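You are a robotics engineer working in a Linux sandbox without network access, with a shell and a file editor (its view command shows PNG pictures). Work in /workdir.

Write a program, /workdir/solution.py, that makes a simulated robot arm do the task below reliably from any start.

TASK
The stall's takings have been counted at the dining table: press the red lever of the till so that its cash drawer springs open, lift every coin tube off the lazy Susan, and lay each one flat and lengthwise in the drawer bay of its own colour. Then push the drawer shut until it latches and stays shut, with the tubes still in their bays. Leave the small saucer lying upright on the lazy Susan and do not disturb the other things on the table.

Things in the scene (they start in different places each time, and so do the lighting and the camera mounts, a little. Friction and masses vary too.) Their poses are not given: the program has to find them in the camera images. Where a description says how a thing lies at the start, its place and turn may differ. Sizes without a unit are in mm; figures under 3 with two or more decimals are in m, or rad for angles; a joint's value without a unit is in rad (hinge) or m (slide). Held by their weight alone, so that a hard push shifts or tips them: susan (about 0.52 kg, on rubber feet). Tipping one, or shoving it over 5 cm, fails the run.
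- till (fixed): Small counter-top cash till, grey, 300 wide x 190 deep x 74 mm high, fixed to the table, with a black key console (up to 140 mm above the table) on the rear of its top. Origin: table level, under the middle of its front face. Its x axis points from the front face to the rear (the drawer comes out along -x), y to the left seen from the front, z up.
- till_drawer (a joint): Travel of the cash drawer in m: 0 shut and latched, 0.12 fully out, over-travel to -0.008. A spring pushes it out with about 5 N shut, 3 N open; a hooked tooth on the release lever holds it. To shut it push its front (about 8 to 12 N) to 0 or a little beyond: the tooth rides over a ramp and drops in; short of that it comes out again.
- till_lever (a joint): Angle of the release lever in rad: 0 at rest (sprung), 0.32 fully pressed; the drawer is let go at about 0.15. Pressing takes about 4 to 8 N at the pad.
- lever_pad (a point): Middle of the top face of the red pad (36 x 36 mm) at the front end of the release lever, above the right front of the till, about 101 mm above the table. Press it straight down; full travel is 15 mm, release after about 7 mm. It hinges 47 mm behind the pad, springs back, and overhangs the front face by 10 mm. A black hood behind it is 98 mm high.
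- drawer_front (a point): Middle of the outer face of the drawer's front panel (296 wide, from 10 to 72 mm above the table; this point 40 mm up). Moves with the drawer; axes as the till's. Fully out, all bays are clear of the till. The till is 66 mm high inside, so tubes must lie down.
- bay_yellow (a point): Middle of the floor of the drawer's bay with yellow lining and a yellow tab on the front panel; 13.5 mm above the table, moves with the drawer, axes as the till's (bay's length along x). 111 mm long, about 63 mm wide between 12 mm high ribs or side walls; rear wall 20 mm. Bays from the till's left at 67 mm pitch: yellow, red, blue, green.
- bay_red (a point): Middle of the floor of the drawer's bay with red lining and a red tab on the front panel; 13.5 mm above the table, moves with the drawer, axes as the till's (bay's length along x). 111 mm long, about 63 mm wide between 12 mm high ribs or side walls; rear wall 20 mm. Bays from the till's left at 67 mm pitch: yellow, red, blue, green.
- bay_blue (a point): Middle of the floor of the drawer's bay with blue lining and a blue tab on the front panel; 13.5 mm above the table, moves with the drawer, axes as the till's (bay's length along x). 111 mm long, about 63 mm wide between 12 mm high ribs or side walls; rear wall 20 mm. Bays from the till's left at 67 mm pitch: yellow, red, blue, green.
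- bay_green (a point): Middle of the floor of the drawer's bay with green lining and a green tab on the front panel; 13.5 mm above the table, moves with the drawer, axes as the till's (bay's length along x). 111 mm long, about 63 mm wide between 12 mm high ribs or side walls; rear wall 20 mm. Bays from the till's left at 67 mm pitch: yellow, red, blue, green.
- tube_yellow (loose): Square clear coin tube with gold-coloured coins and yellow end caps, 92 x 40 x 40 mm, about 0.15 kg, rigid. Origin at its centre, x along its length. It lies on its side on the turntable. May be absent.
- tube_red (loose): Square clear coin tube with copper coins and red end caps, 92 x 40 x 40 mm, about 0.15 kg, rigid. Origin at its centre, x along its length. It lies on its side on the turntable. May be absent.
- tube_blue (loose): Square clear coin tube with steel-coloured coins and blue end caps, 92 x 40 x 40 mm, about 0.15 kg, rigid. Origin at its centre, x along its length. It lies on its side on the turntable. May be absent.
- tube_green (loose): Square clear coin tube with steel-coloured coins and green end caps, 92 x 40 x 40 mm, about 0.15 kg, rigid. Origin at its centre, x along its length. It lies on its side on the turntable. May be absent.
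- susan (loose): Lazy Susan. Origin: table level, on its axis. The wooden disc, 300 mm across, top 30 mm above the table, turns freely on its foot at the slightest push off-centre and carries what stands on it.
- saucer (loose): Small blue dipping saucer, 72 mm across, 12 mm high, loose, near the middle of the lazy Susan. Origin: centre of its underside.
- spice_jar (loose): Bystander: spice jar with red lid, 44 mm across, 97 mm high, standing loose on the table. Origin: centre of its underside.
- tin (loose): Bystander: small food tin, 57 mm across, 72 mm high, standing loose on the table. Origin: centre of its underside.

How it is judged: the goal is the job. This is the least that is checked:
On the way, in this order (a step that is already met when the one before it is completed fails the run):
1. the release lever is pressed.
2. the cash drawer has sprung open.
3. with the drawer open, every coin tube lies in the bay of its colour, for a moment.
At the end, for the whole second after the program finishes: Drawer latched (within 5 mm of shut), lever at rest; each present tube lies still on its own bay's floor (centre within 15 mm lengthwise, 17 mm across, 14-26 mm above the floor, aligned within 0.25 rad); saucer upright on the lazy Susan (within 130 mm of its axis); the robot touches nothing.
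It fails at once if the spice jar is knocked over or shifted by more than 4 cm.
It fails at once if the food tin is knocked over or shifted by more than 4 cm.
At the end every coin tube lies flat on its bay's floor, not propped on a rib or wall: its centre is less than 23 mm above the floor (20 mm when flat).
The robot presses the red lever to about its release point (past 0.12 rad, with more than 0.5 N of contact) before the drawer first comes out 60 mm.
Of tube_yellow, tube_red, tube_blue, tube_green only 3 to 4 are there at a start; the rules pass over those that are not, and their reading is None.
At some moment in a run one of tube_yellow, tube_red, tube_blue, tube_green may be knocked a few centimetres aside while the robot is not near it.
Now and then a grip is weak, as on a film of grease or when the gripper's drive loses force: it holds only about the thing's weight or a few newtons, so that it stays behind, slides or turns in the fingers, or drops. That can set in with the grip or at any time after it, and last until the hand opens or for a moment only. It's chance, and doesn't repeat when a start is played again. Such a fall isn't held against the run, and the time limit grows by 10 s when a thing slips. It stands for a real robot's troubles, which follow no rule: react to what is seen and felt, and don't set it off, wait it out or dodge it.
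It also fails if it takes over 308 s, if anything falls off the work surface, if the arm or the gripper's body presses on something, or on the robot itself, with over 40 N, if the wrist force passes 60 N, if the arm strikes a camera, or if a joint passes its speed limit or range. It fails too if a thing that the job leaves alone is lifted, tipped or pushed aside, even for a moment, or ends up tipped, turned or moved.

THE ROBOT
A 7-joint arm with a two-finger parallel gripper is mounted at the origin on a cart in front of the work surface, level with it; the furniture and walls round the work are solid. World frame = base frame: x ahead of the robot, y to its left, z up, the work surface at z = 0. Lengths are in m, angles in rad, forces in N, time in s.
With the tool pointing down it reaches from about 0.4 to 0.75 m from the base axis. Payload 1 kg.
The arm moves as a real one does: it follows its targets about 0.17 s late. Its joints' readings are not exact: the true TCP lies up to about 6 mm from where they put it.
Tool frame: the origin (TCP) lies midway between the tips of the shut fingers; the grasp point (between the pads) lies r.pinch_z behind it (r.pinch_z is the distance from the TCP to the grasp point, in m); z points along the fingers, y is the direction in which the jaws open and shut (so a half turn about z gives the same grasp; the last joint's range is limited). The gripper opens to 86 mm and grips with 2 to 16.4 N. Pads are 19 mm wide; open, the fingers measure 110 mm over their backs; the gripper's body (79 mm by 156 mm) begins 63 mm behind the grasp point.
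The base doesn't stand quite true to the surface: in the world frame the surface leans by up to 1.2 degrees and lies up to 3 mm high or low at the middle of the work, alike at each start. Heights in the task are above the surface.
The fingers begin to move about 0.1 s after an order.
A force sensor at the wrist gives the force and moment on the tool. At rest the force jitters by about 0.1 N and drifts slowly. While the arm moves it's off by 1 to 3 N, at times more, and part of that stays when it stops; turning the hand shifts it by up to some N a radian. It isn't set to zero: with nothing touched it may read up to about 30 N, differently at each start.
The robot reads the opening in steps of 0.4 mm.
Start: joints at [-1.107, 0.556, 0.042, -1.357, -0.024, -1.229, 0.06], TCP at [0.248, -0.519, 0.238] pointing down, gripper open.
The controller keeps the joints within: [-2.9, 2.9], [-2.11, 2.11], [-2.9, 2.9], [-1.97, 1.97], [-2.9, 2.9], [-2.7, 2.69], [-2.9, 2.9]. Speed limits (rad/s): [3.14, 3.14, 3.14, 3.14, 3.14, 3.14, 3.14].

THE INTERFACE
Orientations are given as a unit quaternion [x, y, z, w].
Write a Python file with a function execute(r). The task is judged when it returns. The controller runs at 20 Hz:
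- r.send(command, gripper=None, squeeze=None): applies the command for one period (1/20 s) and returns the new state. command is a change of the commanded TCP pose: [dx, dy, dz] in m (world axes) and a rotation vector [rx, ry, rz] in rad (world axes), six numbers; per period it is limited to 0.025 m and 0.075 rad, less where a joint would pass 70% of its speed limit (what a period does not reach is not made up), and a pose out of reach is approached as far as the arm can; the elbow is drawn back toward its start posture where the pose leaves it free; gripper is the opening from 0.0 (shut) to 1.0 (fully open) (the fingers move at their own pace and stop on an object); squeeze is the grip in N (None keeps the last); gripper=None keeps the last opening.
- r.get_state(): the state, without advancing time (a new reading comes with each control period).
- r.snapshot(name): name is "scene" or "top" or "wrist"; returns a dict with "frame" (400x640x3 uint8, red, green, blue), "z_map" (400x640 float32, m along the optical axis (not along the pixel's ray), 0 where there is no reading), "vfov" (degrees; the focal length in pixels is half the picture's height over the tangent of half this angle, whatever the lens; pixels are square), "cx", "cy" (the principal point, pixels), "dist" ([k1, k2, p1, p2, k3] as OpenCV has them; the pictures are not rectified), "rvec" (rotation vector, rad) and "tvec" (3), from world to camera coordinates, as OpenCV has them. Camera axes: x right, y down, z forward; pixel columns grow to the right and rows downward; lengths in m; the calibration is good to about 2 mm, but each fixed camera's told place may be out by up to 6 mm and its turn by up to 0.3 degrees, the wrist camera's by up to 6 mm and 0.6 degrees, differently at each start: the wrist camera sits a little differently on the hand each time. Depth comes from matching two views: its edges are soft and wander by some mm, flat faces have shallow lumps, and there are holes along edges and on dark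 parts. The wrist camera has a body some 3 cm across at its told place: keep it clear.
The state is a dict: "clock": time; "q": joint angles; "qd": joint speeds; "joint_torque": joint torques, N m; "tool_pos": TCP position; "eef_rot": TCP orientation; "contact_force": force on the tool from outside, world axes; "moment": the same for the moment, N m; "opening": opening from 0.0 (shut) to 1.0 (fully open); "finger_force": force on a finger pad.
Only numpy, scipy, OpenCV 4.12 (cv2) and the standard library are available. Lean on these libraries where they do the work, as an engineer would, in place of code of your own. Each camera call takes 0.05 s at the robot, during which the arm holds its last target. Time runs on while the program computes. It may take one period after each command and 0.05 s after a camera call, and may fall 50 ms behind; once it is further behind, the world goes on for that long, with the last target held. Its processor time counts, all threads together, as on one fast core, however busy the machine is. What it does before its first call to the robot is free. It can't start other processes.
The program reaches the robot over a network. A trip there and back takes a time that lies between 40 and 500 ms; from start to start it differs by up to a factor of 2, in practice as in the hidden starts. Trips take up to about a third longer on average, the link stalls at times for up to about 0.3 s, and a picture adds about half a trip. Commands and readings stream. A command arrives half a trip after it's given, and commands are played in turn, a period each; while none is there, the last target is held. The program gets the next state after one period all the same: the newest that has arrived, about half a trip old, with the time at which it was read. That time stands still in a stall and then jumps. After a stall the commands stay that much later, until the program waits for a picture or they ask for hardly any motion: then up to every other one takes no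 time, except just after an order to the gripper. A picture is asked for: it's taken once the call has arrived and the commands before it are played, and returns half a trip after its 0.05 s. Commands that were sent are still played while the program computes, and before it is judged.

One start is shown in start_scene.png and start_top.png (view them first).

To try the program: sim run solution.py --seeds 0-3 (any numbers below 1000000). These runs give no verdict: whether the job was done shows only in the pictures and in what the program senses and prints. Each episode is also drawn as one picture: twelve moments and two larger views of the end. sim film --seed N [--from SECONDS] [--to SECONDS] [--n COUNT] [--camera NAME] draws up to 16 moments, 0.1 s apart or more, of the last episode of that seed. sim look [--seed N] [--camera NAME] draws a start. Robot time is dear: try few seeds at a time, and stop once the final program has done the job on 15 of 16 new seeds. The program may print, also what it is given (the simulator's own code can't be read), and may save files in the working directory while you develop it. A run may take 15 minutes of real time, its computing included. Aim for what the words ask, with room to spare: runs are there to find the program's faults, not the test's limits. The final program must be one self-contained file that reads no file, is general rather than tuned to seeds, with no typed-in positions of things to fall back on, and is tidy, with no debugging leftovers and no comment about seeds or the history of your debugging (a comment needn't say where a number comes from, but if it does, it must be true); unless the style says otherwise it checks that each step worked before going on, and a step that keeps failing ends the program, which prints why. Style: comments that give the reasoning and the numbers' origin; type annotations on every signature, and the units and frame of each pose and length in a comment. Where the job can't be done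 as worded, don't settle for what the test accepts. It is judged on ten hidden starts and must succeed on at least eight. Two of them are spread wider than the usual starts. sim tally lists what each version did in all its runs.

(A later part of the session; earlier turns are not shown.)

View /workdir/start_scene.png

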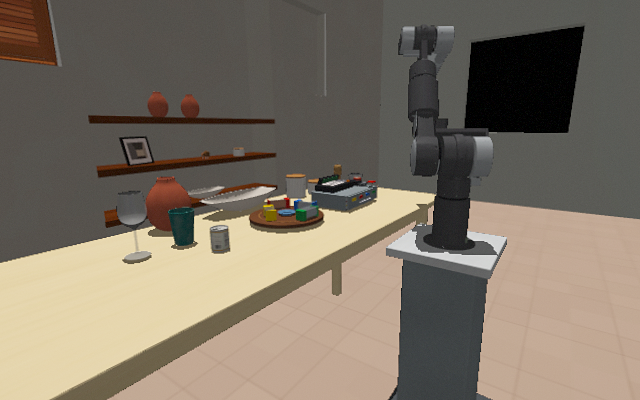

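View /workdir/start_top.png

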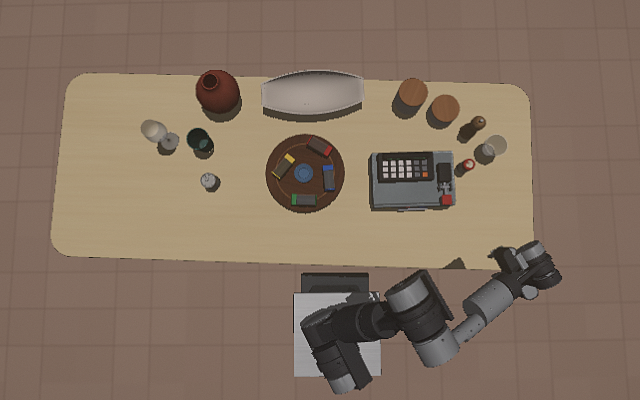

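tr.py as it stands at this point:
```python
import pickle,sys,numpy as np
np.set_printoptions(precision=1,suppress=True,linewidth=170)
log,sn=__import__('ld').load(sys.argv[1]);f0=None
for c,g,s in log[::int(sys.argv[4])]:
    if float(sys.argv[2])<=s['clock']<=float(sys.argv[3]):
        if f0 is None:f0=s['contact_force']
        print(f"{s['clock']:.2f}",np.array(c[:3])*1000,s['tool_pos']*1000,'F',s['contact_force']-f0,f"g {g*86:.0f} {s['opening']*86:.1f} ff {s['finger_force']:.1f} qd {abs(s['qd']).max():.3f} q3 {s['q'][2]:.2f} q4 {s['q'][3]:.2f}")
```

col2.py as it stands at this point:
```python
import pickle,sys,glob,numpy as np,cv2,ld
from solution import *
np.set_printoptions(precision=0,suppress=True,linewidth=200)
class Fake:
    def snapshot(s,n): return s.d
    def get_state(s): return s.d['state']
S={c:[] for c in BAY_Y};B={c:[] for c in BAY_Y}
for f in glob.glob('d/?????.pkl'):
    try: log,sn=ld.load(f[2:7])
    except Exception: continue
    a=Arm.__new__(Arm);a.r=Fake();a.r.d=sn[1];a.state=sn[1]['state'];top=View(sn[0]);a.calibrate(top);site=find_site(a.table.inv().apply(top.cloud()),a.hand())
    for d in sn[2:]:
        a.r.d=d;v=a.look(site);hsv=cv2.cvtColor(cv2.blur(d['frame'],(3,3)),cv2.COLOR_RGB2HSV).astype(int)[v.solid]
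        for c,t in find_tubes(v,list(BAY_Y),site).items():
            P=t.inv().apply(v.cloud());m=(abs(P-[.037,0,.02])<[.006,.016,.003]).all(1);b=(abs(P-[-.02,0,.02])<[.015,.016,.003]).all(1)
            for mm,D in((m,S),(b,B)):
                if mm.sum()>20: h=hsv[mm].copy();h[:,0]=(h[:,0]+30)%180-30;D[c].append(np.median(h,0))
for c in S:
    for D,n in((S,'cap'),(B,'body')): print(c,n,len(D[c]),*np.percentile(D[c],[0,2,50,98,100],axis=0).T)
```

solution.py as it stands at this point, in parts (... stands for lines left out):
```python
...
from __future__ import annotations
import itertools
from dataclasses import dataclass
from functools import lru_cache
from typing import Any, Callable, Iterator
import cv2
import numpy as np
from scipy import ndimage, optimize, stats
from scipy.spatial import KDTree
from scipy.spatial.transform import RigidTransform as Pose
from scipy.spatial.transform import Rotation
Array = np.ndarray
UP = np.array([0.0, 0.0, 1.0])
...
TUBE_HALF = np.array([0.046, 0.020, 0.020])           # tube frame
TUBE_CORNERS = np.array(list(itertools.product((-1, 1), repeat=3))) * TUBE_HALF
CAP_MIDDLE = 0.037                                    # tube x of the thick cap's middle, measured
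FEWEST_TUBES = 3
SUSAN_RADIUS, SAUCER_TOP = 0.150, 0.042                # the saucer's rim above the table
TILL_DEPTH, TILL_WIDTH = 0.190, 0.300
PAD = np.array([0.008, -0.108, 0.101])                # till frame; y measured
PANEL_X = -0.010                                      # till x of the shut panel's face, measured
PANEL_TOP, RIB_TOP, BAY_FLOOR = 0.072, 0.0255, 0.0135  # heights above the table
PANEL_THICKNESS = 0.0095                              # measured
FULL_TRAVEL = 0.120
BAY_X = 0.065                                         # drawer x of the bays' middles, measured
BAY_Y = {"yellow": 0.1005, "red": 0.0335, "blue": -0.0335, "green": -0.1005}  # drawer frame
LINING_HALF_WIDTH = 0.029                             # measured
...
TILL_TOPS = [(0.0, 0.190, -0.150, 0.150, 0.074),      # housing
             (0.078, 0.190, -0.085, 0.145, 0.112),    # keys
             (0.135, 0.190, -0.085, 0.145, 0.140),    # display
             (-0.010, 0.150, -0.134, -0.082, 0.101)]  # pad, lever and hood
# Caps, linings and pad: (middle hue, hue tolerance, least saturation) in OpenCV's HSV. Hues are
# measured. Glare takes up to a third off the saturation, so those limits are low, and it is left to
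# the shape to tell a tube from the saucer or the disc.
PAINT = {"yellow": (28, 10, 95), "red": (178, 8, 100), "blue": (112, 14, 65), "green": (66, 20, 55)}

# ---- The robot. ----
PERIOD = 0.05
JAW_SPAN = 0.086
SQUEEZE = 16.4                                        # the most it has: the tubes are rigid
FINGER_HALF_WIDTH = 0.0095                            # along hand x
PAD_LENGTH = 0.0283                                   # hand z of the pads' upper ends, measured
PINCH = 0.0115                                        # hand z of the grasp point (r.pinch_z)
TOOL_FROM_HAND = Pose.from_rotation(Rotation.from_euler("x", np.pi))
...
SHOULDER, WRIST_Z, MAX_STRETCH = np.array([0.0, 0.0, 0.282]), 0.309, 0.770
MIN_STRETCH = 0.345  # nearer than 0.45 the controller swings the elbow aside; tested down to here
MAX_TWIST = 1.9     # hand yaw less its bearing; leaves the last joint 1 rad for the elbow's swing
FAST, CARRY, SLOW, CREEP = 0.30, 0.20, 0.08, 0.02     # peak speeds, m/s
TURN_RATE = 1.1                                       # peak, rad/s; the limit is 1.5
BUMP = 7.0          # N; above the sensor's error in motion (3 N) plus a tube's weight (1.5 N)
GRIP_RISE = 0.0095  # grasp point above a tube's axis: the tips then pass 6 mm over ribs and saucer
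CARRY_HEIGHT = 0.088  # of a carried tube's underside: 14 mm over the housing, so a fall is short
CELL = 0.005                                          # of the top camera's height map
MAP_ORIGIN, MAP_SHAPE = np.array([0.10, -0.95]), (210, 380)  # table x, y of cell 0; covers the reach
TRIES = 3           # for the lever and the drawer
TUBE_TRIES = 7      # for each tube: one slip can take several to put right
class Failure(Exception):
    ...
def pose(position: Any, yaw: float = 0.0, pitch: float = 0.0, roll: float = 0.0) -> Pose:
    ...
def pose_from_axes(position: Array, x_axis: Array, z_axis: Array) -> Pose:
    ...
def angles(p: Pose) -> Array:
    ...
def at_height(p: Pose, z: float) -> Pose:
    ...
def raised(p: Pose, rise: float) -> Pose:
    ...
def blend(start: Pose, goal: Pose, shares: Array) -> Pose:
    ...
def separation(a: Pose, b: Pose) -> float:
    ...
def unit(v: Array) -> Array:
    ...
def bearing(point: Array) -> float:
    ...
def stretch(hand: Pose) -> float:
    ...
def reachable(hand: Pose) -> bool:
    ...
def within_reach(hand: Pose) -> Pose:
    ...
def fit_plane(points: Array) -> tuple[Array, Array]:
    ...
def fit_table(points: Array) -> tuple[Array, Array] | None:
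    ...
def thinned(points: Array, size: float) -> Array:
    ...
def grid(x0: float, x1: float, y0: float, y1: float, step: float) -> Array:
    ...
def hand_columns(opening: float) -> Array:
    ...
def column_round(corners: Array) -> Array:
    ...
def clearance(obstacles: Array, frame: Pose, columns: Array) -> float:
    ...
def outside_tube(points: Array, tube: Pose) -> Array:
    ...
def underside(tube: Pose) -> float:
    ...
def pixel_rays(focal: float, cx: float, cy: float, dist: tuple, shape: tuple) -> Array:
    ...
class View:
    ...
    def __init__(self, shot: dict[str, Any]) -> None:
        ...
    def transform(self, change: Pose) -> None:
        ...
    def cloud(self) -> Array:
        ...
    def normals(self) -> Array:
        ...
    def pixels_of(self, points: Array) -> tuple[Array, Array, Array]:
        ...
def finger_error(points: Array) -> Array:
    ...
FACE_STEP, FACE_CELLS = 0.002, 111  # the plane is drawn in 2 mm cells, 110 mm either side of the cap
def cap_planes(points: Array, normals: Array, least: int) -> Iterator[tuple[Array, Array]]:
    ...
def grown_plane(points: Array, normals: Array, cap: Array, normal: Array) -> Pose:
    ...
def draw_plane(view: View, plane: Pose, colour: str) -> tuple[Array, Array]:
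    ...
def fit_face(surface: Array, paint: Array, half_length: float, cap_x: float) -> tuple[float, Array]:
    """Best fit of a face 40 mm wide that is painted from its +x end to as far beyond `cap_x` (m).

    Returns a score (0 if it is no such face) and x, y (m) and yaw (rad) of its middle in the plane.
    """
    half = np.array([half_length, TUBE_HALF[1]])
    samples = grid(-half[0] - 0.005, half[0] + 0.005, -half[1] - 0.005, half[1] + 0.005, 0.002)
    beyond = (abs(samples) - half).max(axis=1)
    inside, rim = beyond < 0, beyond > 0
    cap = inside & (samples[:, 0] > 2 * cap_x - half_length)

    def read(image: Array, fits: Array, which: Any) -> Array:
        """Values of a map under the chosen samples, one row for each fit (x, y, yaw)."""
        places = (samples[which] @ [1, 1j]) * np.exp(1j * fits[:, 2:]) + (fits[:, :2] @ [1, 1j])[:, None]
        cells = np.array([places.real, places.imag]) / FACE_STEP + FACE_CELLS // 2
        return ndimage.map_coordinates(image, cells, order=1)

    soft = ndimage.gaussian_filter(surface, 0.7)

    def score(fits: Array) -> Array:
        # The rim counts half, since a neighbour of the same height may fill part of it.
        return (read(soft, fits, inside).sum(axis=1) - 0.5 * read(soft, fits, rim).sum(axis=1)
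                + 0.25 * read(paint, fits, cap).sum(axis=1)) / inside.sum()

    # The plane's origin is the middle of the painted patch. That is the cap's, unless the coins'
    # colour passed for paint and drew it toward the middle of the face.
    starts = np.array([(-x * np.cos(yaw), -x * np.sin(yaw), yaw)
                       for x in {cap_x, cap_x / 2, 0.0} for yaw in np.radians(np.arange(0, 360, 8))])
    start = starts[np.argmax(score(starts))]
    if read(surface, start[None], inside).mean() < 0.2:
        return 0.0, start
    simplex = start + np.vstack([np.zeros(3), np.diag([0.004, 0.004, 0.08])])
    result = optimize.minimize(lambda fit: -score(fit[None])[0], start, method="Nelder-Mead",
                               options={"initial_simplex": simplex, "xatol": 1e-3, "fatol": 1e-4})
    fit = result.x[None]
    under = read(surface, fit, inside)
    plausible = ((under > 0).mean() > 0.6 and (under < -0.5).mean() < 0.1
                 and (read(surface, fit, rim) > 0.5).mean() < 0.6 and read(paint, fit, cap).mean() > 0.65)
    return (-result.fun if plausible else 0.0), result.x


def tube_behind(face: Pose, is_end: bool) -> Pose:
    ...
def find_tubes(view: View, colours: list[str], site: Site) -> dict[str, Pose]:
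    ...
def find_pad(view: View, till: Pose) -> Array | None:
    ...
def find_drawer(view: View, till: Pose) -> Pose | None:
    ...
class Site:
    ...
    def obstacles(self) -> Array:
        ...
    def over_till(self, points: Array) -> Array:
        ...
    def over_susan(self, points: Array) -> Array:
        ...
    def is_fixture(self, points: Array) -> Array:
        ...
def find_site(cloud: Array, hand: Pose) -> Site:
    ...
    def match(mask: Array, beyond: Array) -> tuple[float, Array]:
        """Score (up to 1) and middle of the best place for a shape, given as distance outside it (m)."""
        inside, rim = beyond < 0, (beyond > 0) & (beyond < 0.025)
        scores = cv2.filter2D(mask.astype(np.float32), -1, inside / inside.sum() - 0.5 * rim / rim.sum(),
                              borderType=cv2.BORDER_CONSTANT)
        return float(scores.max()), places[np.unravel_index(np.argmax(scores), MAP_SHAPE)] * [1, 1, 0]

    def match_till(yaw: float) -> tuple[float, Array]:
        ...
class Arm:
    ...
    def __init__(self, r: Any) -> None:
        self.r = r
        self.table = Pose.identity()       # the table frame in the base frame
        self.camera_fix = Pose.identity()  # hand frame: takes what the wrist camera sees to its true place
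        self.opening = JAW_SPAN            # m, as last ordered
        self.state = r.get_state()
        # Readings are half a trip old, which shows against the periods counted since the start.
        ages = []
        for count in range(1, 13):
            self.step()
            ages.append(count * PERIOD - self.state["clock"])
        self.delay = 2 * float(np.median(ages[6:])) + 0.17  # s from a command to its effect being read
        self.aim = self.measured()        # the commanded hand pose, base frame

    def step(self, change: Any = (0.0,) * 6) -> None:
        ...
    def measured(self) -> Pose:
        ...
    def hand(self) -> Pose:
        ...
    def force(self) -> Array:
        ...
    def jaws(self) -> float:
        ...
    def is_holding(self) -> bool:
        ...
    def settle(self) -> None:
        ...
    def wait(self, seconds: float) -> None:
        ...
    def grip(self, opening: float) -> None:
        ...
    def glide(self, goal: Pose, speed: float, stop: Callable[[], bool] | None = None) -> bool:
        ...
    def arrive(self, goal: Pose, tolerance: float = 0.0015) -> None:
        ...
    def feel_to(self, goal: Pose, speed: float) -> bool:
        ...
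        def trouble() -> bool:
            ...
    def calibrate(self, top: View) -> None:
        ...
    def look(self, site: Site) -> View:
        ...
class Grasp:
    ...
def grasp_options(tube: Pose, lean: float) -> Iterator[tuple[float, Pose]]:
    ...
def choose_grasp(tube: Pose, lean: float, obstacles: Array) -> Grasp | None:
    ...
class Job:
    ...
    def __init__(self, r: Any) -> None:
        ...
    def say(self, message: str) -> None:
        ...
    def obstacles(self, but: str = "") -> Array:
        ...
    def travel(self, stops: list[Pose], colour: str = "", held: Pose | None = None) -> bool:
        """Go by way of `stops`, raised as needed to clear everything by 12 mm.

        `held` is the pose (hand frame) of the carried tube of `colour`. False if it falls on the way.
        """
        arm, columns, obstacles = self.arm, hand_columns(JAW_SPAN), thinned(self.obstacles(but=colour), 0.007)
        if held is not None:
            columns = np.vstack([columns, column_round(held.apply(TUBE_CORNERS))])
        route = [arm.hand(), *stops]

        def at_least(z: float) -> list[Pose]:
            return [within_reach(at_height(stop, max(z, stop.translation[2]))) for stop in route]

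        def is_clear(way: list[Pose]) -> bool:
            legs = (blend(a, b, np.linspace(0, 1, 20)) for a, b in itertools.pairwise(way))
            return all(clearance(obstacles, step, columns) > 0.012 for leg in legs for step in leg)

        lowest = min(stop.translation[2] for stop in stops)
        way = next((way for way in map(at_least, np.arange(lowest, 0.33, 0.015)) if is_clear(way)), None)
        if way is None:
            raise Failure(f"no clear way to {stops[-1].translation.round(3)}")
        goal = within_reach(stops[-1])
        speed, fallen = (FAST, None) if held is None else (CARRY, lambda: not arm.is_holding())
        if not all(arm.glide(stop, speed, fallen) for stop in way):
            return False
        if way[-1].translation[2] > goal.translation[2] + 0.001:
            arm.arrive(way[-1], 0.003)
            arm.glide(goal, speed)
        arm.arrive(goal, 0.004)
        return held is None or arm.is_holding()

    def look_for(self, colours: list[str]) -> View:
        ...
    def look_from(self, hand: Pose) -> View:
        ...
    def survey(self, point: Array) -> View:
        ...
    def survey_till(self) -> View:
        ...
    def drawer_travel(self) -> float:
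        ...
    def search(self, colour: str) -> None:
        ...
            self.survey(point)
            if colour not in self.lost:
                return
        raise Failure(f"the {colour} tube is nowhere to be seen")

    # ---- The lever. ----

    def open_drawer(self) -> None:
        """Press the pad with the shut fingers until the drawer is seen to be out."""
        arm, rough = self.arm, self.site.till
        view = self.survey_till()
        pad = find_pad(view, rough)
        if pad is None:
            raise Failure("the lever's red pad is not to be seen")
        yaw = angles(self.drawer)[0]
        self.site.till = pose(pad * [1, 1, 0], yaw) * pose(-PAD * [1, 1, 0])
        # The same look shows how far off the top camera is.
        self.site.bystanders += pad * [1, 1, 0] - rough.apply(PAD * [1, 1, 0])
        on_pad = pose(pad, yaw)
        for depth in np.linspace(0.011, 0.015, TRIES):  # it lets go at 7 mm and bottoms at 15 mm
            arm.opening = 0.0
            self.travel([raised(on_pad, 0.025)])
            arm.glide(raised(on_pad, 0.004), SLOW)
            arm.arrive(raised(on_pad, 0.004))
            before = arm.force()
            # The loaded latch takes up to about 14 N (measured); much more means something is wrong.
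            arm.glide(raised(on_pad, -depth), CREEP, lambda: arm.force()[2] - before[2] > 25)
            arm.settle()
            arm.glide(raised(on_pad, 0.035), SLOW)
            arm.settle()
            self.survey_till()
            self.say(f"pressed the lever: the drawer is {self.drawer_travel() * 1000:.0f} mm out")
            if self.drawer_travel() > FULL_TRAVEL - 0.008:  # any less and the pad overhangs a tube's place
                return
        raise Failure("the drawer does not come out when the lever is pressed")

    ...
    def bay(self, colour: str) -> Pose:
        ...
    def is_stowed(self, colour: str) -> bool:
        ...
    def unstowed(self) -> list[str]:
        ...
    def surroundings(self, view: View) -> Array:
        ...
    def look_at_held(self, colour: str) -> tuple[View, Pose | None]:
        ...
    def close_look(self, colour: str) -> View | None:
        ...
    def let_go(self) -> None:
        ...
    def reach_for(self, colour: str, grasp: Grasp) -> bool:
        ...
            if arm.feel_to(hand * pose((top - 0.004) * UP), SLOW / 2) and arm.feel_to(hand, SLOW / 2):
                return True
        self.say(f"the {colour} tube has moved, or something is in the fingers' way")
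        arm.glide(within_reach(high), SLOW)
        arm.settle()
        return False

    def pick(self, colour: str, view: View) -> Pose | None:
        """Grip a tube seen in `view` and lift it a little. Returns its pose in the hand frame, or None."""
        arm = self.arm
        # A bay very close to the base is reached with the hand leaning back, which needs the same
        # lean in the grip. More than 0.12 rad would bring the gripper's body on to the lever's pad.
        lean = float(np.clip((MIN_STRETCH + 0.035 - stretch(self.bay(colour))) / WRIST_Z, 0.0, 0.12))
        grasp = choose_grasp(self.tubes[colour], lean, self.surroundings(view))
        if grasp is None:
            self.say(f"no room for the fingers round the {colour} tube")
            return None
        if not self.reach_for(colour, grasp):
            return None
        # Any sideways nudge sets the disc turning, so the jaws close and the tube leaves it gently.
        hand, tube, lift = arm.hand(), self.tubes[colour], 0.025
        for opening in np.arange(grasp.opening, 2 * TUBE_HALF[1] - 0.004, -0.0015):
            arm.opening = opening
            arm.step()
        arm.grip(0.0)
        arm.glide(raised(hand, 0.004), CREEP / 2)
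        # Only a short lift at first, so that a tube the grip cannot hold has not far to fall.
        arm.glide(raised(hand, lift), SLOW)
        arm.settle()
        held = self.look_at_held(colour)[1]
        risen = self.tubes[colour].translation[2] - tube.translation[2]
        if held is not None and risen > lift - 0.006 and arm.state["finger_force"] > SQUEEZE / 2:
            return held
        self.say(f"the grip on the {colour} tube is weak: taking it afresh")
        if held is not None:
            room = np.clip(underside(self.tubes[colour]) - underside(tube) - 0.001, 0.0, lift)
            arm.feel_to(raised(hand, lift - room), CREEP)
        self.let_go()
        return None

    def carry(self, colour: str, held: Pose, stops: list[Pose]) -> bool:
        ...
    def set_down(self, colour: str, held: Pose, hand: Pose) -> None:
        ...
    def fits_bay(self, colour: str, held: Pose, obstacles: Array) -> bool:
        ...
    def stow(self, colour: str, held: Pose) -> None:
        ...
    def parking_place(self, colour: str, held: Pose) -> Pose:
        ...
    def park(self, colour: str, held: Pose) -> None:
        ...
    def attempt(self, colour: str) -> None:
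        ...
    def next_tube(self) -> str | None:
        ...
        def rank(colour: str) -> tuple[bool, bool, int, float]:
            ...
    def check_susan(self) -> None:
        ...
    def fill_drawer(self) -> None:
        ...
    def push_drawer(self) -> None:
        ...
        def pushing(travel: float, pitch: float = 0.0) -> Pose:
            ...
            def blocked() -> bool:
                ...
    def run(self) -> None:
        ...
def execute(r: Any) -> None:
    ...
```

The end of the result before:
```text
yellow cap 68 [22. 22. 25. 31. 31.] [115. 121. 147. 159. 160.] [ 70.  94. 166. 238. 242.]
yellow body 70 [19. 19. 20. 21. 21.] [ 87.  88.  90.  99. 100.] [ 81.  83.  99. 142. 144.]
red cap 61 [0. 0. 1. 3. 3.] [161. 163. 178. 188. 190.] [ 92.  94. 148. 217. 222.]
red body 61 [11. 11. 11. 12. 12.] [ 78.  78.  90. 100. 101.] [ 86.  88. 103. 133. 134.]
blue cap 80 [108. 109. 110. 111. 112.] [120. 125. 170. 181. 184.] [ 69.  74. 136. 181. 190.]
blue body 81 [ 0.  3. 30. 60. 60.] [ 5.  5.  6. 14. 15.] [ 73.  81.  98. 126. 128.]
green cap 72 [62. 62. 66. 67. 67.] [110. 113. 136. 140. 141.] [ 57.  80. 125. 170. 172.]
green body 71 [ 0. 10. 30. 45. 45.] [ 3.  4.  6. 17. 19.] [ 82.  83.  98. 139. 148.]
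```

```bash
cd /workdir; python3 - <<'E'
exec(open('ed.py').read())
rep('''    under = read(surface, fit, inside)
''','''    under = read(surface, fit, inside)
    painted = read(paint, np.vstack([fit, fit + [0, 0, np.pi]]), cap).mean(axis=1).max()  # at either end
''')
rep("read(paint, fit, cap).mean() > 0.65)","painted > 0.65)")
rep('"yellow": (28, 10, 95)','"yellow": (27, 10, 95)')
save()
i=open('inj.txt').read()
i=i.replace("        fire={","""        if k in('pivot','stand'):
            if ph[-1]=='carry' and z>.1:
                soft[0]+=1
                if soft[0]>30: print('  INJECT',k,round(j.arm.state['clock'],1));stand[0]=k=='stand';kinds.pop(0);soft[0]=0
                return g,2.0
            return g,sq
        fire={""")
i=i.replace("    hook.append(hk)","""    hook.append(hk)
    soft=[0];stand=[False];cg0=choose_grasp
    def cg2(t,l,o):
        g=cg0(t,l,o)
        if g and kinds and kinds[0] in('pivot','stand') and abs(angles(t)[1])<.1:
            h=g.hand*pose([-.033,0,0.003])
            if clearance(outside_tube(o,t),h,hand_columns(g.opening))>.003: g.hand=h
        return g
    globals()['choose_grasp']=cg2
    pp=Job.parking_place
    def pp2(self,c,held):
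        h=pp(self,c,held)
        if stand[0]:
            p=angles(held)[1];p=np.sign(p)*np.pi/2-p
            if abs(p)<.7:
                h=pose(h.translation,angles(h)[0],p);h=raised(h,-underside(h*held))
        print('    park',h.translation.round(3),angles(h).round(2));return h
    Job.parking_place=pp2
    lg=Job.let_go
    def lg2(self): stand[0]=False;lg(self)
    Job.let_go=lg2""")
open('inj.txt','w').write(i)
E
. mk.sh; mk pivot,wall,rib; cp devi.py deva.py; mk stand,susan,mid; (sim run deva.py --seeds 5,7 > a.txt; sim run devi.py --seeds 10,12 > b.txt); cat a.txt b.txt
```

```text
seed 5: ran (182.37 s, 4.47 s of it while the program computed)
  peaks (forces smoothed over 0.04 s; joint_speed as a share of its limit): {'wrist_N': 11.72, 'joint_speed': 0.35}
  printed:
    cam [-4.4  2.   2. ] delay 0.3 till [ 0.415 -0.245  0.   ] 0.0 susan [0.55 0.24 0.  ]
       7.8 s  tubes on the lazy Susan: blue, red, yellow, green
      21.7 s  pressed the lever: the drawer is 120 mm out
        grasp [0.59  0.297 0.05 ] [-1.94 -0.   -0.  ] hand [1.2 0.  0. ] shift 0 open 60 gap 10.0 stretch 0.666
        held [34.3 -0.5 -0.2] 0.003 40.1 16.4
      INJECT pivot 38.0
      INJECT wall 40.5
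      INJECT rib 40.9
      41.3 s  dropped the green tube
      42.8 s  the green tube is not yet in its bay
        grasp [ 0.36  -0.204  0.039] [-2.86 -0.08  0.19] hand [ 0.29  0.08 -0.19] shift 0 open 53 gap 4.7 stretch 0.396
        held [-0.1  0.1  2. ] -0.002 40.1 16.4
        held [-0.3 -0.2  2. ] -0.002 40.1 16.4
      72.6 s  the green tube is in its bay
        grasp [0.628 0.182 0.05 ] [-2.73 -0.01  0.  ] hand [ 0.42  0.01 -0.  ] shift 0 open 60 gap 10.0 stretch 0.659
        held [0.8 0.8 1.9] -0.002 40.1 16.4
        held [ 0.3 -0.1  2. ] -0.005 40.1 16.4
     103.5 s  the blue tube is in its bay
        grasp [ 0.425 -0.028  0.02 ] [-2.62 -0.01 -0.  ] hand [0.52 0.01 0.  ] shift 0 open 60 gap 10.0 stretch 0.43
        held [ 0.5 -0.2  2. ] -0.003 40.1 16.3
        held [ 0.3 -0.1  2. ] -0.002 40.1 16.3
     128.3 s  the red tube is in its bay
        grasp [0.471 0.256 0.05 ] [-0.34 -0.01  0.  ] hand [-0.34 -0.01  0.  ] shift 0 open 60 gap 5.6 stretch 0.54
        held [ 0.2 -0.2  3.1] -0.003 40.1 16.4
        held [ 0.3 -0.1  3.3] -0.003 40.1 16.4
     157.5 s  the yellow tube is in its bay
        in bay blue [-0.9  2.  -0.5] -0.002 [-0.006  0.   ]
        in bay red [-0.8  0.6 -0.5] 0.011 [-0.002  0.   ]
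        in bay yellow [-0.3 -0.2 -0.5] 0.005 [ 0. -0.]
        in bay green [ 9.7 -9.9 -0.5] -0.004 [-0.009  0.001]
     180.8 s  pushed the drawer: it is 1 mm out
    Done: the tubes are in their bays and the drawer is latched.
    log e0e5c
seed 7: ran (204.55 s, 5.08 s of it while the program computed)
  peaks (forces smoothed over 0.04 s; joint_speed as a share of its limit): {'wrist_N': 13.04, 'joint_speed': 0.46}
  printed:
    cam [-0.3 -0.9 -2. ] delay 0.28 till [ 0.555 -0.245  0.   ] 0.0 susan [0.54 0.21 0.  ]
       7.4 s  tubes on the lazy Susan: green, red, blue
      20.4 s  pressed the lever: the drawer is 120 mm out
        grasp [0.544 0.3   0.05 ] [ 0.01 -0.01 -0.  ] hand [ 0.01 -0.01 -0.  ] shift 0 open 60 gap 10.0 stretch 0.624
        held [ 0.2 -0.4  2.3] -0.002 40.1 16.4
      INJECT wall 37.5
      38.2 s  dropped the green tube
      39.2 s  the green tube is not yet in its bay
        grasp [ 0.507 -0.139  0.033] [-0.11 -0.01 -0.  ] hand [-0.11 -0.01 -0.  ] shift 0 open 60 gap 5.6 stretch 0.527
        held [33.3  0.2 -0.6] 0.000 40.1 16.4
      INJECT pivot 54.4
      INJECT rib 54.6
      55.7 s  dropped the green tube
      56.7 s  the green tube is not yet in its bay
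        grasp [ 0.494 -0.334  0.06 ] [-3.05 -1.57 -0.18] hand [-1.66 -0.6   0.  ] shift -2 open 60 gap 10.0 stretch 0.535
        held [ 0.2 -0.2  1.8] -0.969 40.1 16.4
      76.9 s  the green tube cannot go into its bay as it is held: laying it on the table
        held [ 0.4 -0.1  1.8] -0.969 40.1 16.4
        park [ 0.4   -0.49   0.034] [0.11 0.6  0.  ]
        held False 40.1 16.4
      93.0 s  the green tube is not yet in its bay
        grasp [0.418 0.28  0.05 ] [-1.99 -0.01 -0.  ] hand [1.15 0.01 0.  ] shift 0 open 60 gap 10.0 stretch 0.51
        held [0.8 0.1 2.5] -0.003 40.1 16.4
        held [0.7 0.1 2.3] -0.004 40.1 16.4
     125.1 s  the blue tube is in its bay
        grasp [0.566 0.297 0.05 ] [-0.68 -0.01 -0.  ] hand [-0.68 -0.01 -0.  ] shift 0 open 60 gap 10.0 stretch 0.643
        held [-0.4 -0.   2.4] -0.002 40.1 16.4
        held [-0.1  0.1  2.5] -0.000 40.1 16.4
     153.7 s  the red tube is in its bay
        grasp [ 0.407 -0.489  0.02 ] [-3.03 -0.01  0.  ] hand [ 0.11  0.01 -0.  ] shift 0 open 60 gap 10.0 stretch 0.638
        held [-0.1  0.3  2.3] -0.006 40.1 12.3
        held [-0.3 -0.   2.3] -0.003 40.1 12.3
     178.2 s  the green tube is in its bay
        in bay green [-0.2  2.1 -0.4] 0.015 [-0.007 -0.   ]
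        in bay red [-0.5  0.1 -0.3] 0.003 [-0.002  0.001]
        in bay blue [ 0.   1.2 -0.4] 0.003 [-0.003  0.001]
     202.9 s  pushed the drawer: it is 1 mm out
    Done: the tubes are in their bays and the drawer is latched.
    log b3f77
seed 5 drawn, picture: /workdir/pics/film_27_5.png
seed 7 drawn, picture: /workdir/pics/film_27_7.png
2 run
seed 10: ran (259.77 s, 6.65 s of it while the program computed)
  peaks (forces smoothed over 0.04 s; joint_speed as a share of its limit): {'wrist_N': 12.5, 'joint_speed': 0.48}
  printed:
    cam [ 3.2 -3.3  2.6] delay 0.28 till [0.455 0.174 0.   ] -0.1 susan [ 0.555 -0.26   0.   ]
       5.7 s  tubes on the lazy Susan: yellow, blue, green, red
      18.5 s  pressed the lever: the drawer is 120 mm out
        grasp [ 0.549 -0.362  0.05 ] [-2.71 -0.01 -0.  ] hand [0.43 0.01 0.  ] shift 0 open 60 gap 10.0 stretch 0.663
        held [-0.4 -0.3  2.1] -0.002 40.1 16.3
      INJECT mid 36.6
      37.3 s  dropped the yellow tube
      38.3 s  the yellow tube is not yet in its bay
        grasp [0.406 0.204 0.033] [-0.07  0.    0.  ] hand [-0.07  0.    0.  ] shift 0 open 60 gap 5.5 stretch 0.459
        held [33.9 -0.5 -0.6] 0.000 40.1 16.4
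      INJECT stand 54.2
        held [  1.    0.3 -28.3] 1.153 40.1 16.4
      55.2 s  the yellow tube cannot go into its bay as it is held: laying it on the table
        held [  0.9   0.1 -28.2] 1.153 40.1 16.4
        park [0.38  0.43  0.072] [1.85 0.42 0.  ]
        held [  0.9  -0.2 -28. ] 1.148 40.1 16.4
      70.0 s  the yellow tube is not yet in its bay
        grasp [ 0.508 -0.242  0.05 ] [-1.82 -0.01  0.  ] hand [-1.82 -0.01  0.  ] shift 0 open 60 gap 5.9 stretch 0.566
        held [-0.1 -0.3  3.1] -0.001 40.1 16.4
      INJECT susan 87.9
      88.5 s  dropped the red tube
      90.1 s  the red tube is not yet in its bay
        grasp [ 0.508 -0.243  0.05 ] [-1.78 -0.01 -0.  ] hand [-1.78 -0.01 -0.  ] shift 0 open 60 gap 5.7 stretch 0.568
        held [ 0.  -0.3  2.7] -0.002 40.1 16.4
        held [-0.1 -0.3  2.7] -0.001 40.1 16.4
     123.1 s  the red tube is in its bay
        grasp [ 0.597 -0.184  0.05 ] [ 2.24 -0.01  0.  ] hand [-0.9   0.01 -0.  ] shift 0 open 60 gap 10.0 stretch 0.631
        held [ 0.2 -0.2  1.5] -0.001 40.1 16.4
        held [-0.1 -0.2  1.7] -0.003 40.1 16.4
     150.2 s  the blue tube is in its bay
        grasp [ 0.648 -0.282  0.05 ] [ 0.35 -0.01  0.  ] hand [ 0.35 -0.01  0.  ] shift 0 open 60 gap 10.0 stretch 0.709
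        held [ 0.2 -0.2  2.8] -0.001 40.1 16.3
        held [ 0.2 -0.3  3. ] 0.004 40.1 16.3
     177.9 s  the green tube is in its bay
        grasp [0.384 0.42  0.046] [-0.9  -1.57 -0.4 ] hand [ 0.27 -0.6   0.  ] shift -2 open 60 gap 10.0 stretch 0.432
        held [ 1.  -0.   1.6] -0.971 40.1 16.4
     197.7 s  the yellow tube cannot go into its bay as it is held: laying it on the table
        held [ 0.8 -0.1  1.8] -0.970 40.1 16.4
        park [0.38  0.43  0.034] [ 0.85  0.6  -0.  ]
        held False 40.1 16.4
     210.8 s  the yellow tube is not yet in its bay
        grasp [0.384 0.435 0.02 ] [-2.29  0.01  0.  ] hand [ 0.85 -0.01 -0.  ] shift 0 open 60 gap 10.0 stretch 0.58
        held [ 0.4 -0.3  2.3] -0.000 40.1 16.4
        held [ 0.2 -0.3 -1.3] -0.000 40.1 16.4
     233.8 s  the yellow tube is in its bay
        in bay yellow [ 0.8 -0.5 -0.3] -0.0 [0.006 0.001]
        in bay blue [ 0.1  1.7 -0.3] -0.005 [ 0.002 -0.   ]
        in bay green [ 0.1  2.6 -0.3] -0.002 [-0.004 -0.001]
        in bay red [-0.5  0.8 -0.3] -0.005 [-0.005 -0.   ]
     258.1 s  pushed the drawer: it is 2 mm out
    Done: the tubes are in their bays and the drawer is latched.
    log e0424
seed 12: ran (194.01 s, 5.56 s of it while the program computed)
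  peaks (forces smoothed over 0.04 s; joint_speed as a share of its limit): {'wrist_N': 12.07, 'joint_speed': 0.52}
  printed:
    cam [-2.4  0.1 -4.3] delay 0.25 till [ 0.47  -0.125  0.   ] 0.0 susan [0.45 0.33 0.  ]
       8.0 s  tubes on the lazy Susan: blue, green, red, yellow
      21.5 s  pressed the lever: the drawer is 120 mm out
        grasp [0.468 0.237 0.05 ] [-0.75 -0.01 -0.  ] hand [-0.75 -0.01 -0.  ] shift 0 open 60 gap 10.0 stretch 0.53
        held [32.9  0.1 -0.9] 0.002 40.1 16.4
      INJECT stand 35.6
        held [ 13.1   0.3 -21.8] 0.786 40.1 16.4
      38.8 s  the green tube cannot go into its bay as it is held: laying it on the table
        held [ 13.    0.2 -21.7] 0.785 40.1 16.4
        park [ 0.36  -0.37   0.039] [ 0.2 -0.6  0. ]
        held [ 13.5   0.1 -21.8] 0.777 40.1 16.4
      51.1 s  the green tube is not yet in its bay
        grasp [0.546 0.31  0.05 ] [ 0.88 -0.01 -0.  ] hand [ 0.88 -0.01 -0.  ] shift 0 open 60 gap 9.9 stretch 0.63
        held [ 0.1 -0.   0.7] 0.002 40.1 16.4
      INJECT susan 69.0
      69.7 s  dropped the blue tube
      71.0 s  the blue tube is not yet in its bay
        grasp [0.555 0.312 0.05 ] [ 0.85 -0.01 -0.  ] hand [ 0.85 -0.01 -0.  ] shift 0 open 60 gap 10.0 stretch 0.639
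        held [0.1 0.  2.2] -0.001 40.1 16.4
      INJECT mid 88.6
      89.6 s  dropped the blue tube
      90.6 s  the blue tube is not yet in its bay
      93.0 s  the blue tube is in its bay
        grasp [0.396 0.322 0.05 ] [ 1.49 -0.    0.01] hand [ 1.49 -0.    0.01] shift 0 open 60 gap 5.4 stretch 0.517
        held [0.9 0.  2.4] -0.006 40.1 16.4
        held [1.2 0.1 0.5] 0.004 40.1 16.4
     120.3 s  the red tube is in its bay
        grasp [0.449 0.405 0.05 ] [-1.77  0.01  0.  ] hand [ 1.37 -0.01 -0.  ] shift 0 open 60 gap 10.0 stretch 0.607
        held [-0.2  0.1  2. ] -0.000 40.1 16.4
        held [-0.1 -0.   2.1] 0.003 40.1 16.4
     145.5 s  the yellow tube is in its bay
        grasp [ 0.385 -0.366  0.02 ] [ 0.21 -0.01 -0.  ] hand [ 0.21 -0.01 -0.  ] shift 0 open 60 gap 10.0 stretch 0.531
        held [0.8 0.1 2.5] -0.001 40.1 16.4
        held [ 0.4 -0.1  2.6] 0.002 40.1 16.4
     169.5 s  the green tube is in its bay
        in bay blue [-8.5 11.6 -0.5] 0.011 [-0.006  0.   ]
        in bay green [-0.1  1.7 -0.5] 0.002 [-0.005  0.001]
        in bay red [-0.4 -0.1 -0.4] 0.0 [-0.005 -0.001]
        in bay yellow [ 0.5 -1.5 -0.4] -0.009 [0.004 0.001]
     192.4 s  pushed the drawer: it is 2 mm out
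    Done: the tubes are in their bays and the drawer is latched.
    log 2308d
seed 10 drawn, picture: /workdir/pics/film_29_10.png
seed 12 drawn, picture: /workdir/pics/film_29_12.png
2 run
```

```bash
cd /workdir; python3 - <<'E'
exec(open('ed.py').read())
rep('''        inside, rim = beyond < 0, (beyond > 0) & (beyond < 0.025)
''','''        inside = np.clip(0.5 - beyond / CELL, 0, 1)  # a soft outline, so that no angle suits the grid better
        rim = np.clip(0.5 - (beyond - 0.025) / CELL, 0, 1) - inside
''')
rep('''        # Readings are half a trip old, which shows against the periods counted since the start.
        ages = []
        for count in range(1, 13):
            self.step()
            ages.append(count * PERIOD - self.state["clock"])
        self.delay = 2 * float(np.median(ages[6:])) + 0.17  # s from a command to its effect being read
''','''        # Readings are half a trip old, which shows against the periods counted since the start.
        # The least age leaves out stalls; trips are up to a third longer, and the arm is 0.17 s late.
        ages = []
        for count in range(1, 21):
            self.step()
            ages.append(count * PERIOD - self.state["clock"])
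        self.delay = 2 * min(ages[8:]) * 4 / 3 + 0.17  # s from a command to its effect being read
''')
rep('''        if way[-1].translation[2] > goal.translation[2] + 0.001:
            arm.arrive(way[-1], 0.003)
''','''        if clearance(obstacles, goal, columns) < 0.004:
            goal = way[-1]  # something tall stands by the last stop: stay above it
        elif way[-1].translation[2] > goal.translation[2] + 0.001:
            arm.arrive(way[-1], 0.003)
''')
rep('''    def open_drawer(self) -> None:
        """Press the pad with the shut fingers until the drawer is seen to be out."""
        arm, rough = self.arm, self.site.till
        view = self.survey_till()
        pad = find_pad(view, rough)
        if pad is None:
            raise Failure("the lever's red pad is not to be seen")
        yaw = angles(self.drawer)[0]
        self.site.till = pose(pad * [1, 1, 0], yaw) * pose(-PAD * [1, 1, 0])
        # The same look shows how far off the top camera is.
        self.site.bystanders += pad * [1, 1, 0] - rough.apply(PAD * [1, 1, 0])
        on_pad = pose(pad, yaw)
''','''    def measure_till(self) -> Pose:
        """Refine the till's pose from close by. Returns the hand pose with the tips on the pad."""
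        site, middle = self.site, [TILL_DEPTH / 2, 0, 0]
        for _ in range(TRIES):
            rough = site.till
            pad = find_pad(self.survey_till(), rough)
            if pad is None:
                raise Failure("the lever's red pad is not to be seen")
            site.till = pose(pad * [1, 1, 0], angles(self.drawer)[0]) * pose(-PAD * [1, 1, 0])
            # The top camera is about as far out for everything else.
            shift = site.till.apply(middle) - rough.apply(middle)
            site.bystanders, site.susan = site.bystanders + shift, site.susan + shift
            if separation(site.till, rough) < 0.015:  # farther off, the picture may have cut the pad
                return pose(pad, angles(site.till)[0])
        raise Failure("the looks at the till do not agree")

    def open_drawer(self) -> None:
        """Press the pad with the shut fingers until the drawer is seen to be out."""
        arm, on_pad = self.arm, self.measure_till()
''')
rep('''    def pick(self, colour''','''    def make_room(self, colour: str) -> None:
        """Slide a tube off the neighbour it lies against, with the shut fingertips on its top."""
        arm, tube = self.arm, self.tubes[colour]
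        others = [other.translation - tube.translation for name, other in self.tubes.items() if name != colour]
        away = -unit(min(others, key=np.linalg.norm, default=self.site.susan - tube.translation) * [1, 1, 0])
        slide = 0.015 * away  # room for a finger, and little enough to stay on a tube that will not move
        if self.site.over_susan(tube.translation[None])[0]:
            # Only a pull along the radius leaves the disc still. It may merely stagger the two,
            # which takes 30 mm to free an end. The inner tube of a pair waits for the outer.
            slide = 0.030 * unit((tube.translation - self.site.susan) * [1, 1, 0])
        hand = pose(tube.apply(TUBE_HALF[2] * UP), bearing(tube.translation))
        end = Pose.from_translation(slide) * hand
        obstacles = self.obstacles(but=colour)
        if (slide @ away < 0 or tube.rotation.apply(UP)[2] < np.cos(0.1) or not (reachable(hand) and reachable(end))
                or min(clearance(obstacles, at, hand_columns(0.0)) for at in (hand, end)) < 0.004):
            return
        self.say(f"sliding the {colour} tube clear")
        arm.opening = 0.0
        self.travel([raised(hand, 0.02)])
        arm.glide(raised(hand, 0.003), SLOW)
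        arm.arrive(raised(hand, 0.003), 0.001)
        before = arm.force()
        for depth in np.arange(-0.002, 0.0051, 0.0007):  # each step adds at most 4 N
            arm.glide(raised(hand, -depth), CREEP)
            arm.settle()
            if arm.force()[2] - before[2] > 3:
                arm.glide(raised(end, -depth), CREEP, lambda: np.linalg.norm(arm.force() - before) > 18)
                break
        arm.settle()
        arm.glide(raised(arm.hand(), 0.03), SLOW / 2)
        arm.settle()

    def pick(self, colour''')
rep('''            self.say(f"no room for the fingers round the {colour} tube")
''','''            self.say(f"no room for the fingers round the {colour} tube")
            if self.tries[colour] > 1:  # the other tubes have had their turn, and it is still hemmed in
                self.make_room(colour)
''')
save()
E
cat > yw.py <<'E'
import glob,numpy as np,ld
from solution import *
np.set_printoptions(precision=3,suppress=True,linewidth=200)
class Fake:
    def snapshot(s,n): return s.d
    def get_state(s): return s.d['state']
for f in glob.glob('d/?????.pkl'):
    try: log,sn=ld.load(f[2:7])
    except Exception: continue
    if len(sn)<4: continue
    a=Arm.__new__(Arm);a.r=Fake();a.r.d=sn[1];a.state=sn[1]['state'];top=View(sn[0]);a.calibrate(top);site=find_site(a.table.inv().apply(top.cloud()),a.hand())
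    a.r.d=sn[3];v=a.look(site);d=find_drawer(v,site.till);p=find_pad(v,site.till)
    B=site.bystanders;near=B[np.linalg.norm(B[:,:2]-site.susan[:2],axis=1)<.28]
    print(f,round(angles(site.till)[0],3),round(angles(d)[0],3),(p-site.till.apply(PAD))*1000,near[:,2].max() if len(near) else 0,B[:,2].max())
E
python3 yw.py
python3 - <<'E'
inj='''
    cg0=choose_grasp;n=[0]
    def cg2(t,l,o):
        j=J[0];c=[c for c in j.tubes if j.tubes[c] is t][0]
        if n[0]<2: j.tries[c]=max(j.tries[c],2);n[0]+=1;return None
        return cg0(t,l,o)
    globals()['choose_grasp']=cg2
    mr=Job.make_room
    def mr2(self,c):
        p={k:v.translation for k,v in self.tubes.items()};mr(self,c);self.survey(self.site.susan)
        print('   moved',{k:((v.translation-p[k])*1000).round() for k,v in self.tubes.items()})
        if n[0]==2: raise Failure('test over')
    Job.make_room=mr2
'''
open('/workdir/devi.py','w').write(open('/workdir/solution.py').read()+open('/workdir/harness.txt').read().replace('    #INJECT\n',inj))
E
sim run devi.py --seeds 3,9
```

```text
d/f8067.pkl -0.175 -0.179 [14.567 -4.373  0.647] 0.10086230933666229 0.18917931616306305
d/10c60.pkl 0.105 0.091 [10.    -4.724  0.421] 0.09789909422397614 0.19397546350955963
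d/e0e5c.pkl -0.07 -0.089 [ 4.19  -4.33   0.363] 0.08429528772830963 0.19398023188114166
d/94cb6.pkl -0.07 -0.095 [  8.517 -15.72    0.617] 0.06836128979921341 0.19055067002773285
d/c7287.pkl -0.035 -0.051 [ 3.857 -3.793  0.701] 0.10114859789609909 0.18986447155475616
d/d2d53.pkl -0.14 -0.162 [ 2.181 -4.617  0.486] 0.09065783023834229 0.18830671906471252
d/2308d.pkl -0.105 -0.127 [ 3.349 -8.261  0.468] 0.0765865370631218 0.19271919131278992
d/e0424.pkl -0.105 -0.132 [ 7.444 -4.817  0.681] 0.1693975031375885 0.19233204424381256
d/2194b.pkl 0.105 0.092 [-2.462 -9.745  0.562] 0.07166577875614166 0.18881067633628845
d/b3f77.pkl -0.07 -0.101 [ 0.37  -4.753  0.553] 0.07228541374206543 0.19133472442626953
seed 3: ran (59.45 s, 2.67 s of it while the program computed)
  peaks (forces smoothed over 0.04 s; joint_speed as a share of its limit): {'wrist_N': 12.71, 'joint_speed': 0.26}
  printed:
    cam [-0.9  0.6 -3.3] delay 0.33 till [ 0.58  -0.218  0.   ] 0.03 susan [0.59 0.13 0.  ]
       7.8 s  tubes on the lazy Susan: red, blue, green, yellow
      20.2 s  pressed the lever: the drawer is 120 mm out
      25.7 s  no room for the fingers round the green tube
      25.7 s  sliding the green tube clear
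       moved {'red': array([-16.,  52.,   0.]), 'blue': array([49., -3., -0.]), 'green': array([-83., 143., -30.]), 'yellow': array([ -3., -56.,   0.])}
      39.8 s  the green tube is not yet in its bay
      43.7 s  no room for the fingers round the blue tube
      43.7 s  sliding the blue tube clear
       moved {'red': array([ 14., -66.,   0.]), 'blue': array([-74., -10.,  -0.]), 'green': array([ 0., -0.,  0.]), 'yellow': array([ 4., 63., -0.])}
    Gave up: test over.
    log 6465d
seed 9: ran (52.07 s, 1.83 s of it while the program computed)
  peaks (forces smoothed over 0.04 s; joint_speed as a share of its limit): {'wrist_N': 12.84, 'joint_speed': 0.35}
  printed:
    cam [-0.3  2.9 -2. ] delay 0.33 till [ 0.53  -0.134  0.   ] 0.1 susan [0.47  0.275 0.   ]
       8.2 s  tubes on the lazy Susan: yellow, red, blue
      20.7 s  pressed the lever: the drawer is 120 mm out
      24.8 s  no room for the fingers round the blue tube
      24.8 s  sliding the blue tube clear
       moved {'yellow': array([30., 47., -0.]), 'red': array([-27., -61.,  -0.]), 'blue': array([-126.,   81.,  -13.])}
      40.9 s  the blue tube is not yet in its bay
      46.3 s  no room for the fingers round the red tube
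       moved {'yellow': array([-2., -9.,  0.]), 'red': array([1., 1., 0.]), 'blue': array([ 7.,  8., -1.])}
    Gave up: test over.
    log 2194b
seed 3 drawn, picture: /workdir/pics/film_31_3.png
seed 9 drawn, picture: /workdir/pics/film_31_9.png
2 run
```

```bash
cd /workdir; python3 tr.py 6465d 29 39 4;  sim film --seed 3 --from 31 --to 38 --n 12 --camera wrist
```

```text
29.05 [0. 0. 0.] [623.5 208.6  73.1] F [0. 0. 0.] g 0 0.4 ff 0.0 qd 0.004 q3 0.09 q4 -1.25
29.25 [ 0.  -0.  -0.1] [623.4 208.6  73.1] F [0.1 0.1 0.1] g 0 0.4 ff 0.0 qd 0.004 q3 0.09 q4 -1.25
29.43 [ 0. -0. -0.] [623.3 208.5  72.9] F [ 0.2 -0.   0.2] g 0 0.4 ff 0.0 qd 0.004 q3 0.09 q4 -1.25
29.65 [0. 0. 0.] [623.3 208.6  72.5] F [ 0.1 -0.1 -0.1] g 0 0.4 ff 0.0 qd 0.005 q3 0.09 q4 -1.25
29.85 [0. 0. 0.] [623.3 208.6  72.3] F [0.3 0.1 0.3] g 0 0.4 ff 0.0 qd 0.003 q3 0.09 q4 -1.25
30.04 [ 0.  -0.  -0.2] [623.3 208.5  72.2] F [ 0.3 -0.   0.3] g 0 0.4 ff 0.0 qd 0.004 q3 0.09 q4 -1.25
30.23 [0. 0. 0.] [623.2 208.5  72.1] F [ 0.1 -0.1  0.5] g 0 0.4 ff 0.0 qd 0.003 q3 0.09 q4 -1.25
30.44 [0. 0. 0.] [623.2 208.5  71.6] F [ 0.4 -0.2  0.3] g 0 0.4 ff 0.0 qd 0.005 q3 0.09 q4 -1.25
30.65 [0. 0. 0.] [623.3 208.5  71.6] F [ 0.1 -0.   0.4] g 0 0.4 ff 0.1 qd 0.002 q3 0.09 q4 -1.25
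30.85 [ 0.  -0.  -0.2] [623.5 208.6  71.6] F [ 0.1 -0.1  0.2] g 0 0.4 ff 0.0 qd 0.010 q3 0.09 q4 -1.24
31.05 [0. 0. 0.] [623.6 208.7  71.6] F [ 0.1 -0.2  0.4] g 0 0.4 ff 0.0 qd 0.017 q3 0.09 q4 -1.24
31.24 [0. 0. 0.] [624.  208.5  71.5] F [ 0.2 -0.2  1.1] g 0 0.4 ff 0.3 qd 0.003 q3 0.09 q4 -1.24
31.44 [ 0.  -0.  -0.1] [623.9 208.5  71.5] F [-0.1 -0.4  1.6] g 0 0.4 ff 0.7 qd 0.003 q3 0.09 q4 -1.24
31.62 [ 0. -0. -0.] [624.  208.5  71.5] F [-0.1 -0.3  1.9] g 0 0.4 ff 0.9 qd 0.002 q3 0.09 q4 -1.24
31.84 [0. 0. 0.] [624.3 208.4  71.4] F [-0.3 -0.6  3.6] g 0 0.4 ff 1.7 qd 0.002 q3 0.09 q4 -1.24
32.04 [0. 0. 0.] [624.3 208.4  71.4] F [-0.8 -1.   5.1] g 0 0.4 ff 2.4 qd 0.003 q3 0.09 q4 -1.24
32.25 [ 0.1  0.1 -0. ] [624.4 208.4  71.3] F [-0.8 -1.   5.6] g 0 0.4 ff 2.7 qd 0.002 q3 0.09 q4 -1.24
32.43 [ 0.1  0.4 -0. ] [624.4 208.4  71.4] F [-0.8 -1.   5.7] g 0 0.4 ff 2.9 qd 0.002 q3 0.09 q4 -1.24
32.63 [ 0.2  0.6 -0. ] [624.7 208.6  71.4] F [-1.  -1.6  6.3] g 0 0.4 ff 3.0 qd 0.016 q3 0.09 q4 -1.24
32.85 [ 0.3  0.7 -0. ] [626.1 209.7  71.3] F [-0.9 -1.8  6.1] g 0 0.4 ff 2.9 qd 0.030 q3 0.09 q4 -1.24
33.05 [ 0.3  0.8 -0. ] [627.  211.5  71.4] F [-0.6 -2.   6.2] g 0 0.4 ff 3.0 qd 0.039 q3 0.09 q4 -1.23
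33.24 [ 0.3  0.9 -0. ] [628.  213.8  71.4] F [-0.8 -1.7  6.3] g 0 0.4 ff 3.0 qd 0.045 q3 0.09 q4 -1.22
33.42 [ 0.3  0.9 -0. ] [629.2 216.3  71.4] F [-0.9 -2.5  5.9] g 0 0.4 ff 3.0 qd 0.051 q3 0.09 q4 -1.21
33.65 [ 0.3  0.8 -0. ] [631.  219.1  71.4] F [-0.7 -1.5  5.7] g 0 0.4 ff 2.9 qd 0.053 q3 0.09 q4 -1.20
33.85 [ 0.3  0.7 -0. ] [632.5 221.9  71.4] F [-1.  -1.2  5.7] g 0 0.4 ff 2.9 qd 0.052 q3 0.09 q4 -1.19
34.05 [ 0.2  0.6 -0. ] [633.7 225.4  71.4] F [-0.8 -1.9  6. ] g 0 0.4 ff 2.9 qd 0.048 q3 0.09 q4 -1.18
34.24 [ 0.1  0.4 -0. ] [634.8 228.   71.4] F [-0.8 -1.8  5.8] g 0 0.4 ff 2.9 qd 0.038 q3 0.09 q4 -1.17
34.42 [ 0.1  0.1 -0. ] [635.6 230.   71.4] F [-1.1 -1.8  6.1] g 0 0.4 ff 3.0 qd 0.026 q3 0.09 q4 -1.17
34.64 [0. 0. 0.] [636.2 231.5  71.5] F [-0.7 -1.9  5.9] g 0 0.4 ff 3.0 qd 0.015 q3 0.09 q4 -1.16
34.85 [0. 0. 0.] [636.4 232.   71.4] F [-0.7 -1.9  6. ] g 0 0.4 ff 3.0 qd 0.002 q3 0.09 q4 -1.16
35.05 [ 0.  -0.   0.1] [636.4 232.1  71.5] F [-0.8 -1.8  6. ] g 0 0.4 ff 3.0 qd 0.003 q3 0.09 q4 -1.16
35.24 [ 0.1 -0.1  1. ] [636.4 232.1  71.5] F [-0.7 -1.9  5.8] g 0 0.4 ff 3.0 qd 0.003 q3 0.09 q4 -1.16
35.45 [ 0.1 -0.2  1.6] [636.  232.2  71.5] F [-0.6 -1.6  5.4] g 0 0.4 ff 2.7 qd 0.020 q3 0.09 q4 -1.16
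35.64 [ 0.1 -0.3  1.9] [634.5 233.3  71.5] F [ 0.  -1.3  3.5] g 0 0.4 ff 1.7 qd 0.055 q3 0.10 q4 -1.16
35.83 [ 0.1 -0.3  1.7] [632.4 236.2  76.4] F [-0.2 -0.   0.2] g 0 0.4 ff 0.0 qd 0.078 q3 0.10 q4 -1.16
36.05 [ 0.1 -0.2  1.1] [634.5 235.8  88.3] F [-0.1 -0.2  0.1] g 0 0.4 ff 0.0 qd 0.065 q3 0.10 q4 -1.15
36.24 [ 0.  -0.   0.3] [635.2 234.6  95.2] F [-0.2  0.2  0.1] g 0 0.4 ff 0.0 qd 0.055 q3 0.10 q4 -1.15
36.42 [0. 0. 0.] [636.  232.6  99.4] F [-0.3 -0.1  0.2] g 0 0.4 ff 0.0 qd 0.028 q3 0.10 q4 -1.14
36.64 [0. 0. 0.] [636.2 232.1 101. ] F [-0.2 -0.   0.2] g 0 0.4 ff 0.0 qd 0.006 q3 0.10 q4 -1.14
36.85 [0. 0. 0.] [636.1 232.2 101.1] F [-0.2 -0.1 -0.1] g 0 0.4 ff 0.0 qd 0.001 q3 0.11 q4 -1.14
37.04 [-0.   0.   6.6] [636.1 232.2 101.2] F [ 0.1 -0.1  0.1] g 86 0.4 ff 0.0 qd 0.010 q3 0.11 q4 -1.14
37.23 [-0.1  0.  11.6] [635.5 231.8 105.2] F [-0.3  0.7 -1. ] g 86 17.3 ff 0.0 qd 0.143 q3 0.11 q4 -1.14
37.44 [-0.1  0.  12.2] [636.  232.1 133.8] F [ 0.3 -0.8  0.3] g 86 54.9 ff 0.0 qd 0.392 q3 0.11 q4 -1.11
37.64 [-0.   0.   8.2] [636.3 232.4 178.9] F [ 0.9 -0.5  0.8] g 86 84.5 ff 0.0 qd 0.532 q3 0.12 q4 -1.05
37.83 [-0.  0.  1.] [636.5 232.6 223.7] F [ 0.3 -0.6  0.6] g 86 85.9 ff 0.0 qd 0.486 q3 0.14 q4 -0.98
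38.05 [-3.5 -5.4 -0. ] [636.3 232.5 256.2] F [ 0.5 -0.3  1.1] g 86 85.9 ff 0.0 qd 0.192 q3 0.15 q4 -0.92
38.24 [-6.2 -9.6 -0. ] [633.8 229.5 261.9] F [0.  0.2 0.6] g 86 85.9 ff 0.0 qd 0.265 q3 0.15 q4 -0.92
38.43 [ -6.5 -10.1  -0. ] [619.8 210.9 262.6] F [-0.6  1.2 -0.2] g 86 85.9 ff 0.0 qd 0.614 q3 0.13 q4 -1.01
38.64 [-4.3 -6.7 -0. ] [596.2 172.2 264.2] F [-0.2 -0.9  0.4] g 86 85.9 ff 0.0 qd 0.685 q3 0.09 q4 -1.15
38.85 [-0.5 -0.8 -0. ] [571.2 132.2 265.1] F [-0.3 -0.7  0.1] g 86 85.9 ff 0.0 qd 0.489 q3 0.05 q4 -1.28
picture: /workdir/pics/part_2_3.png
```

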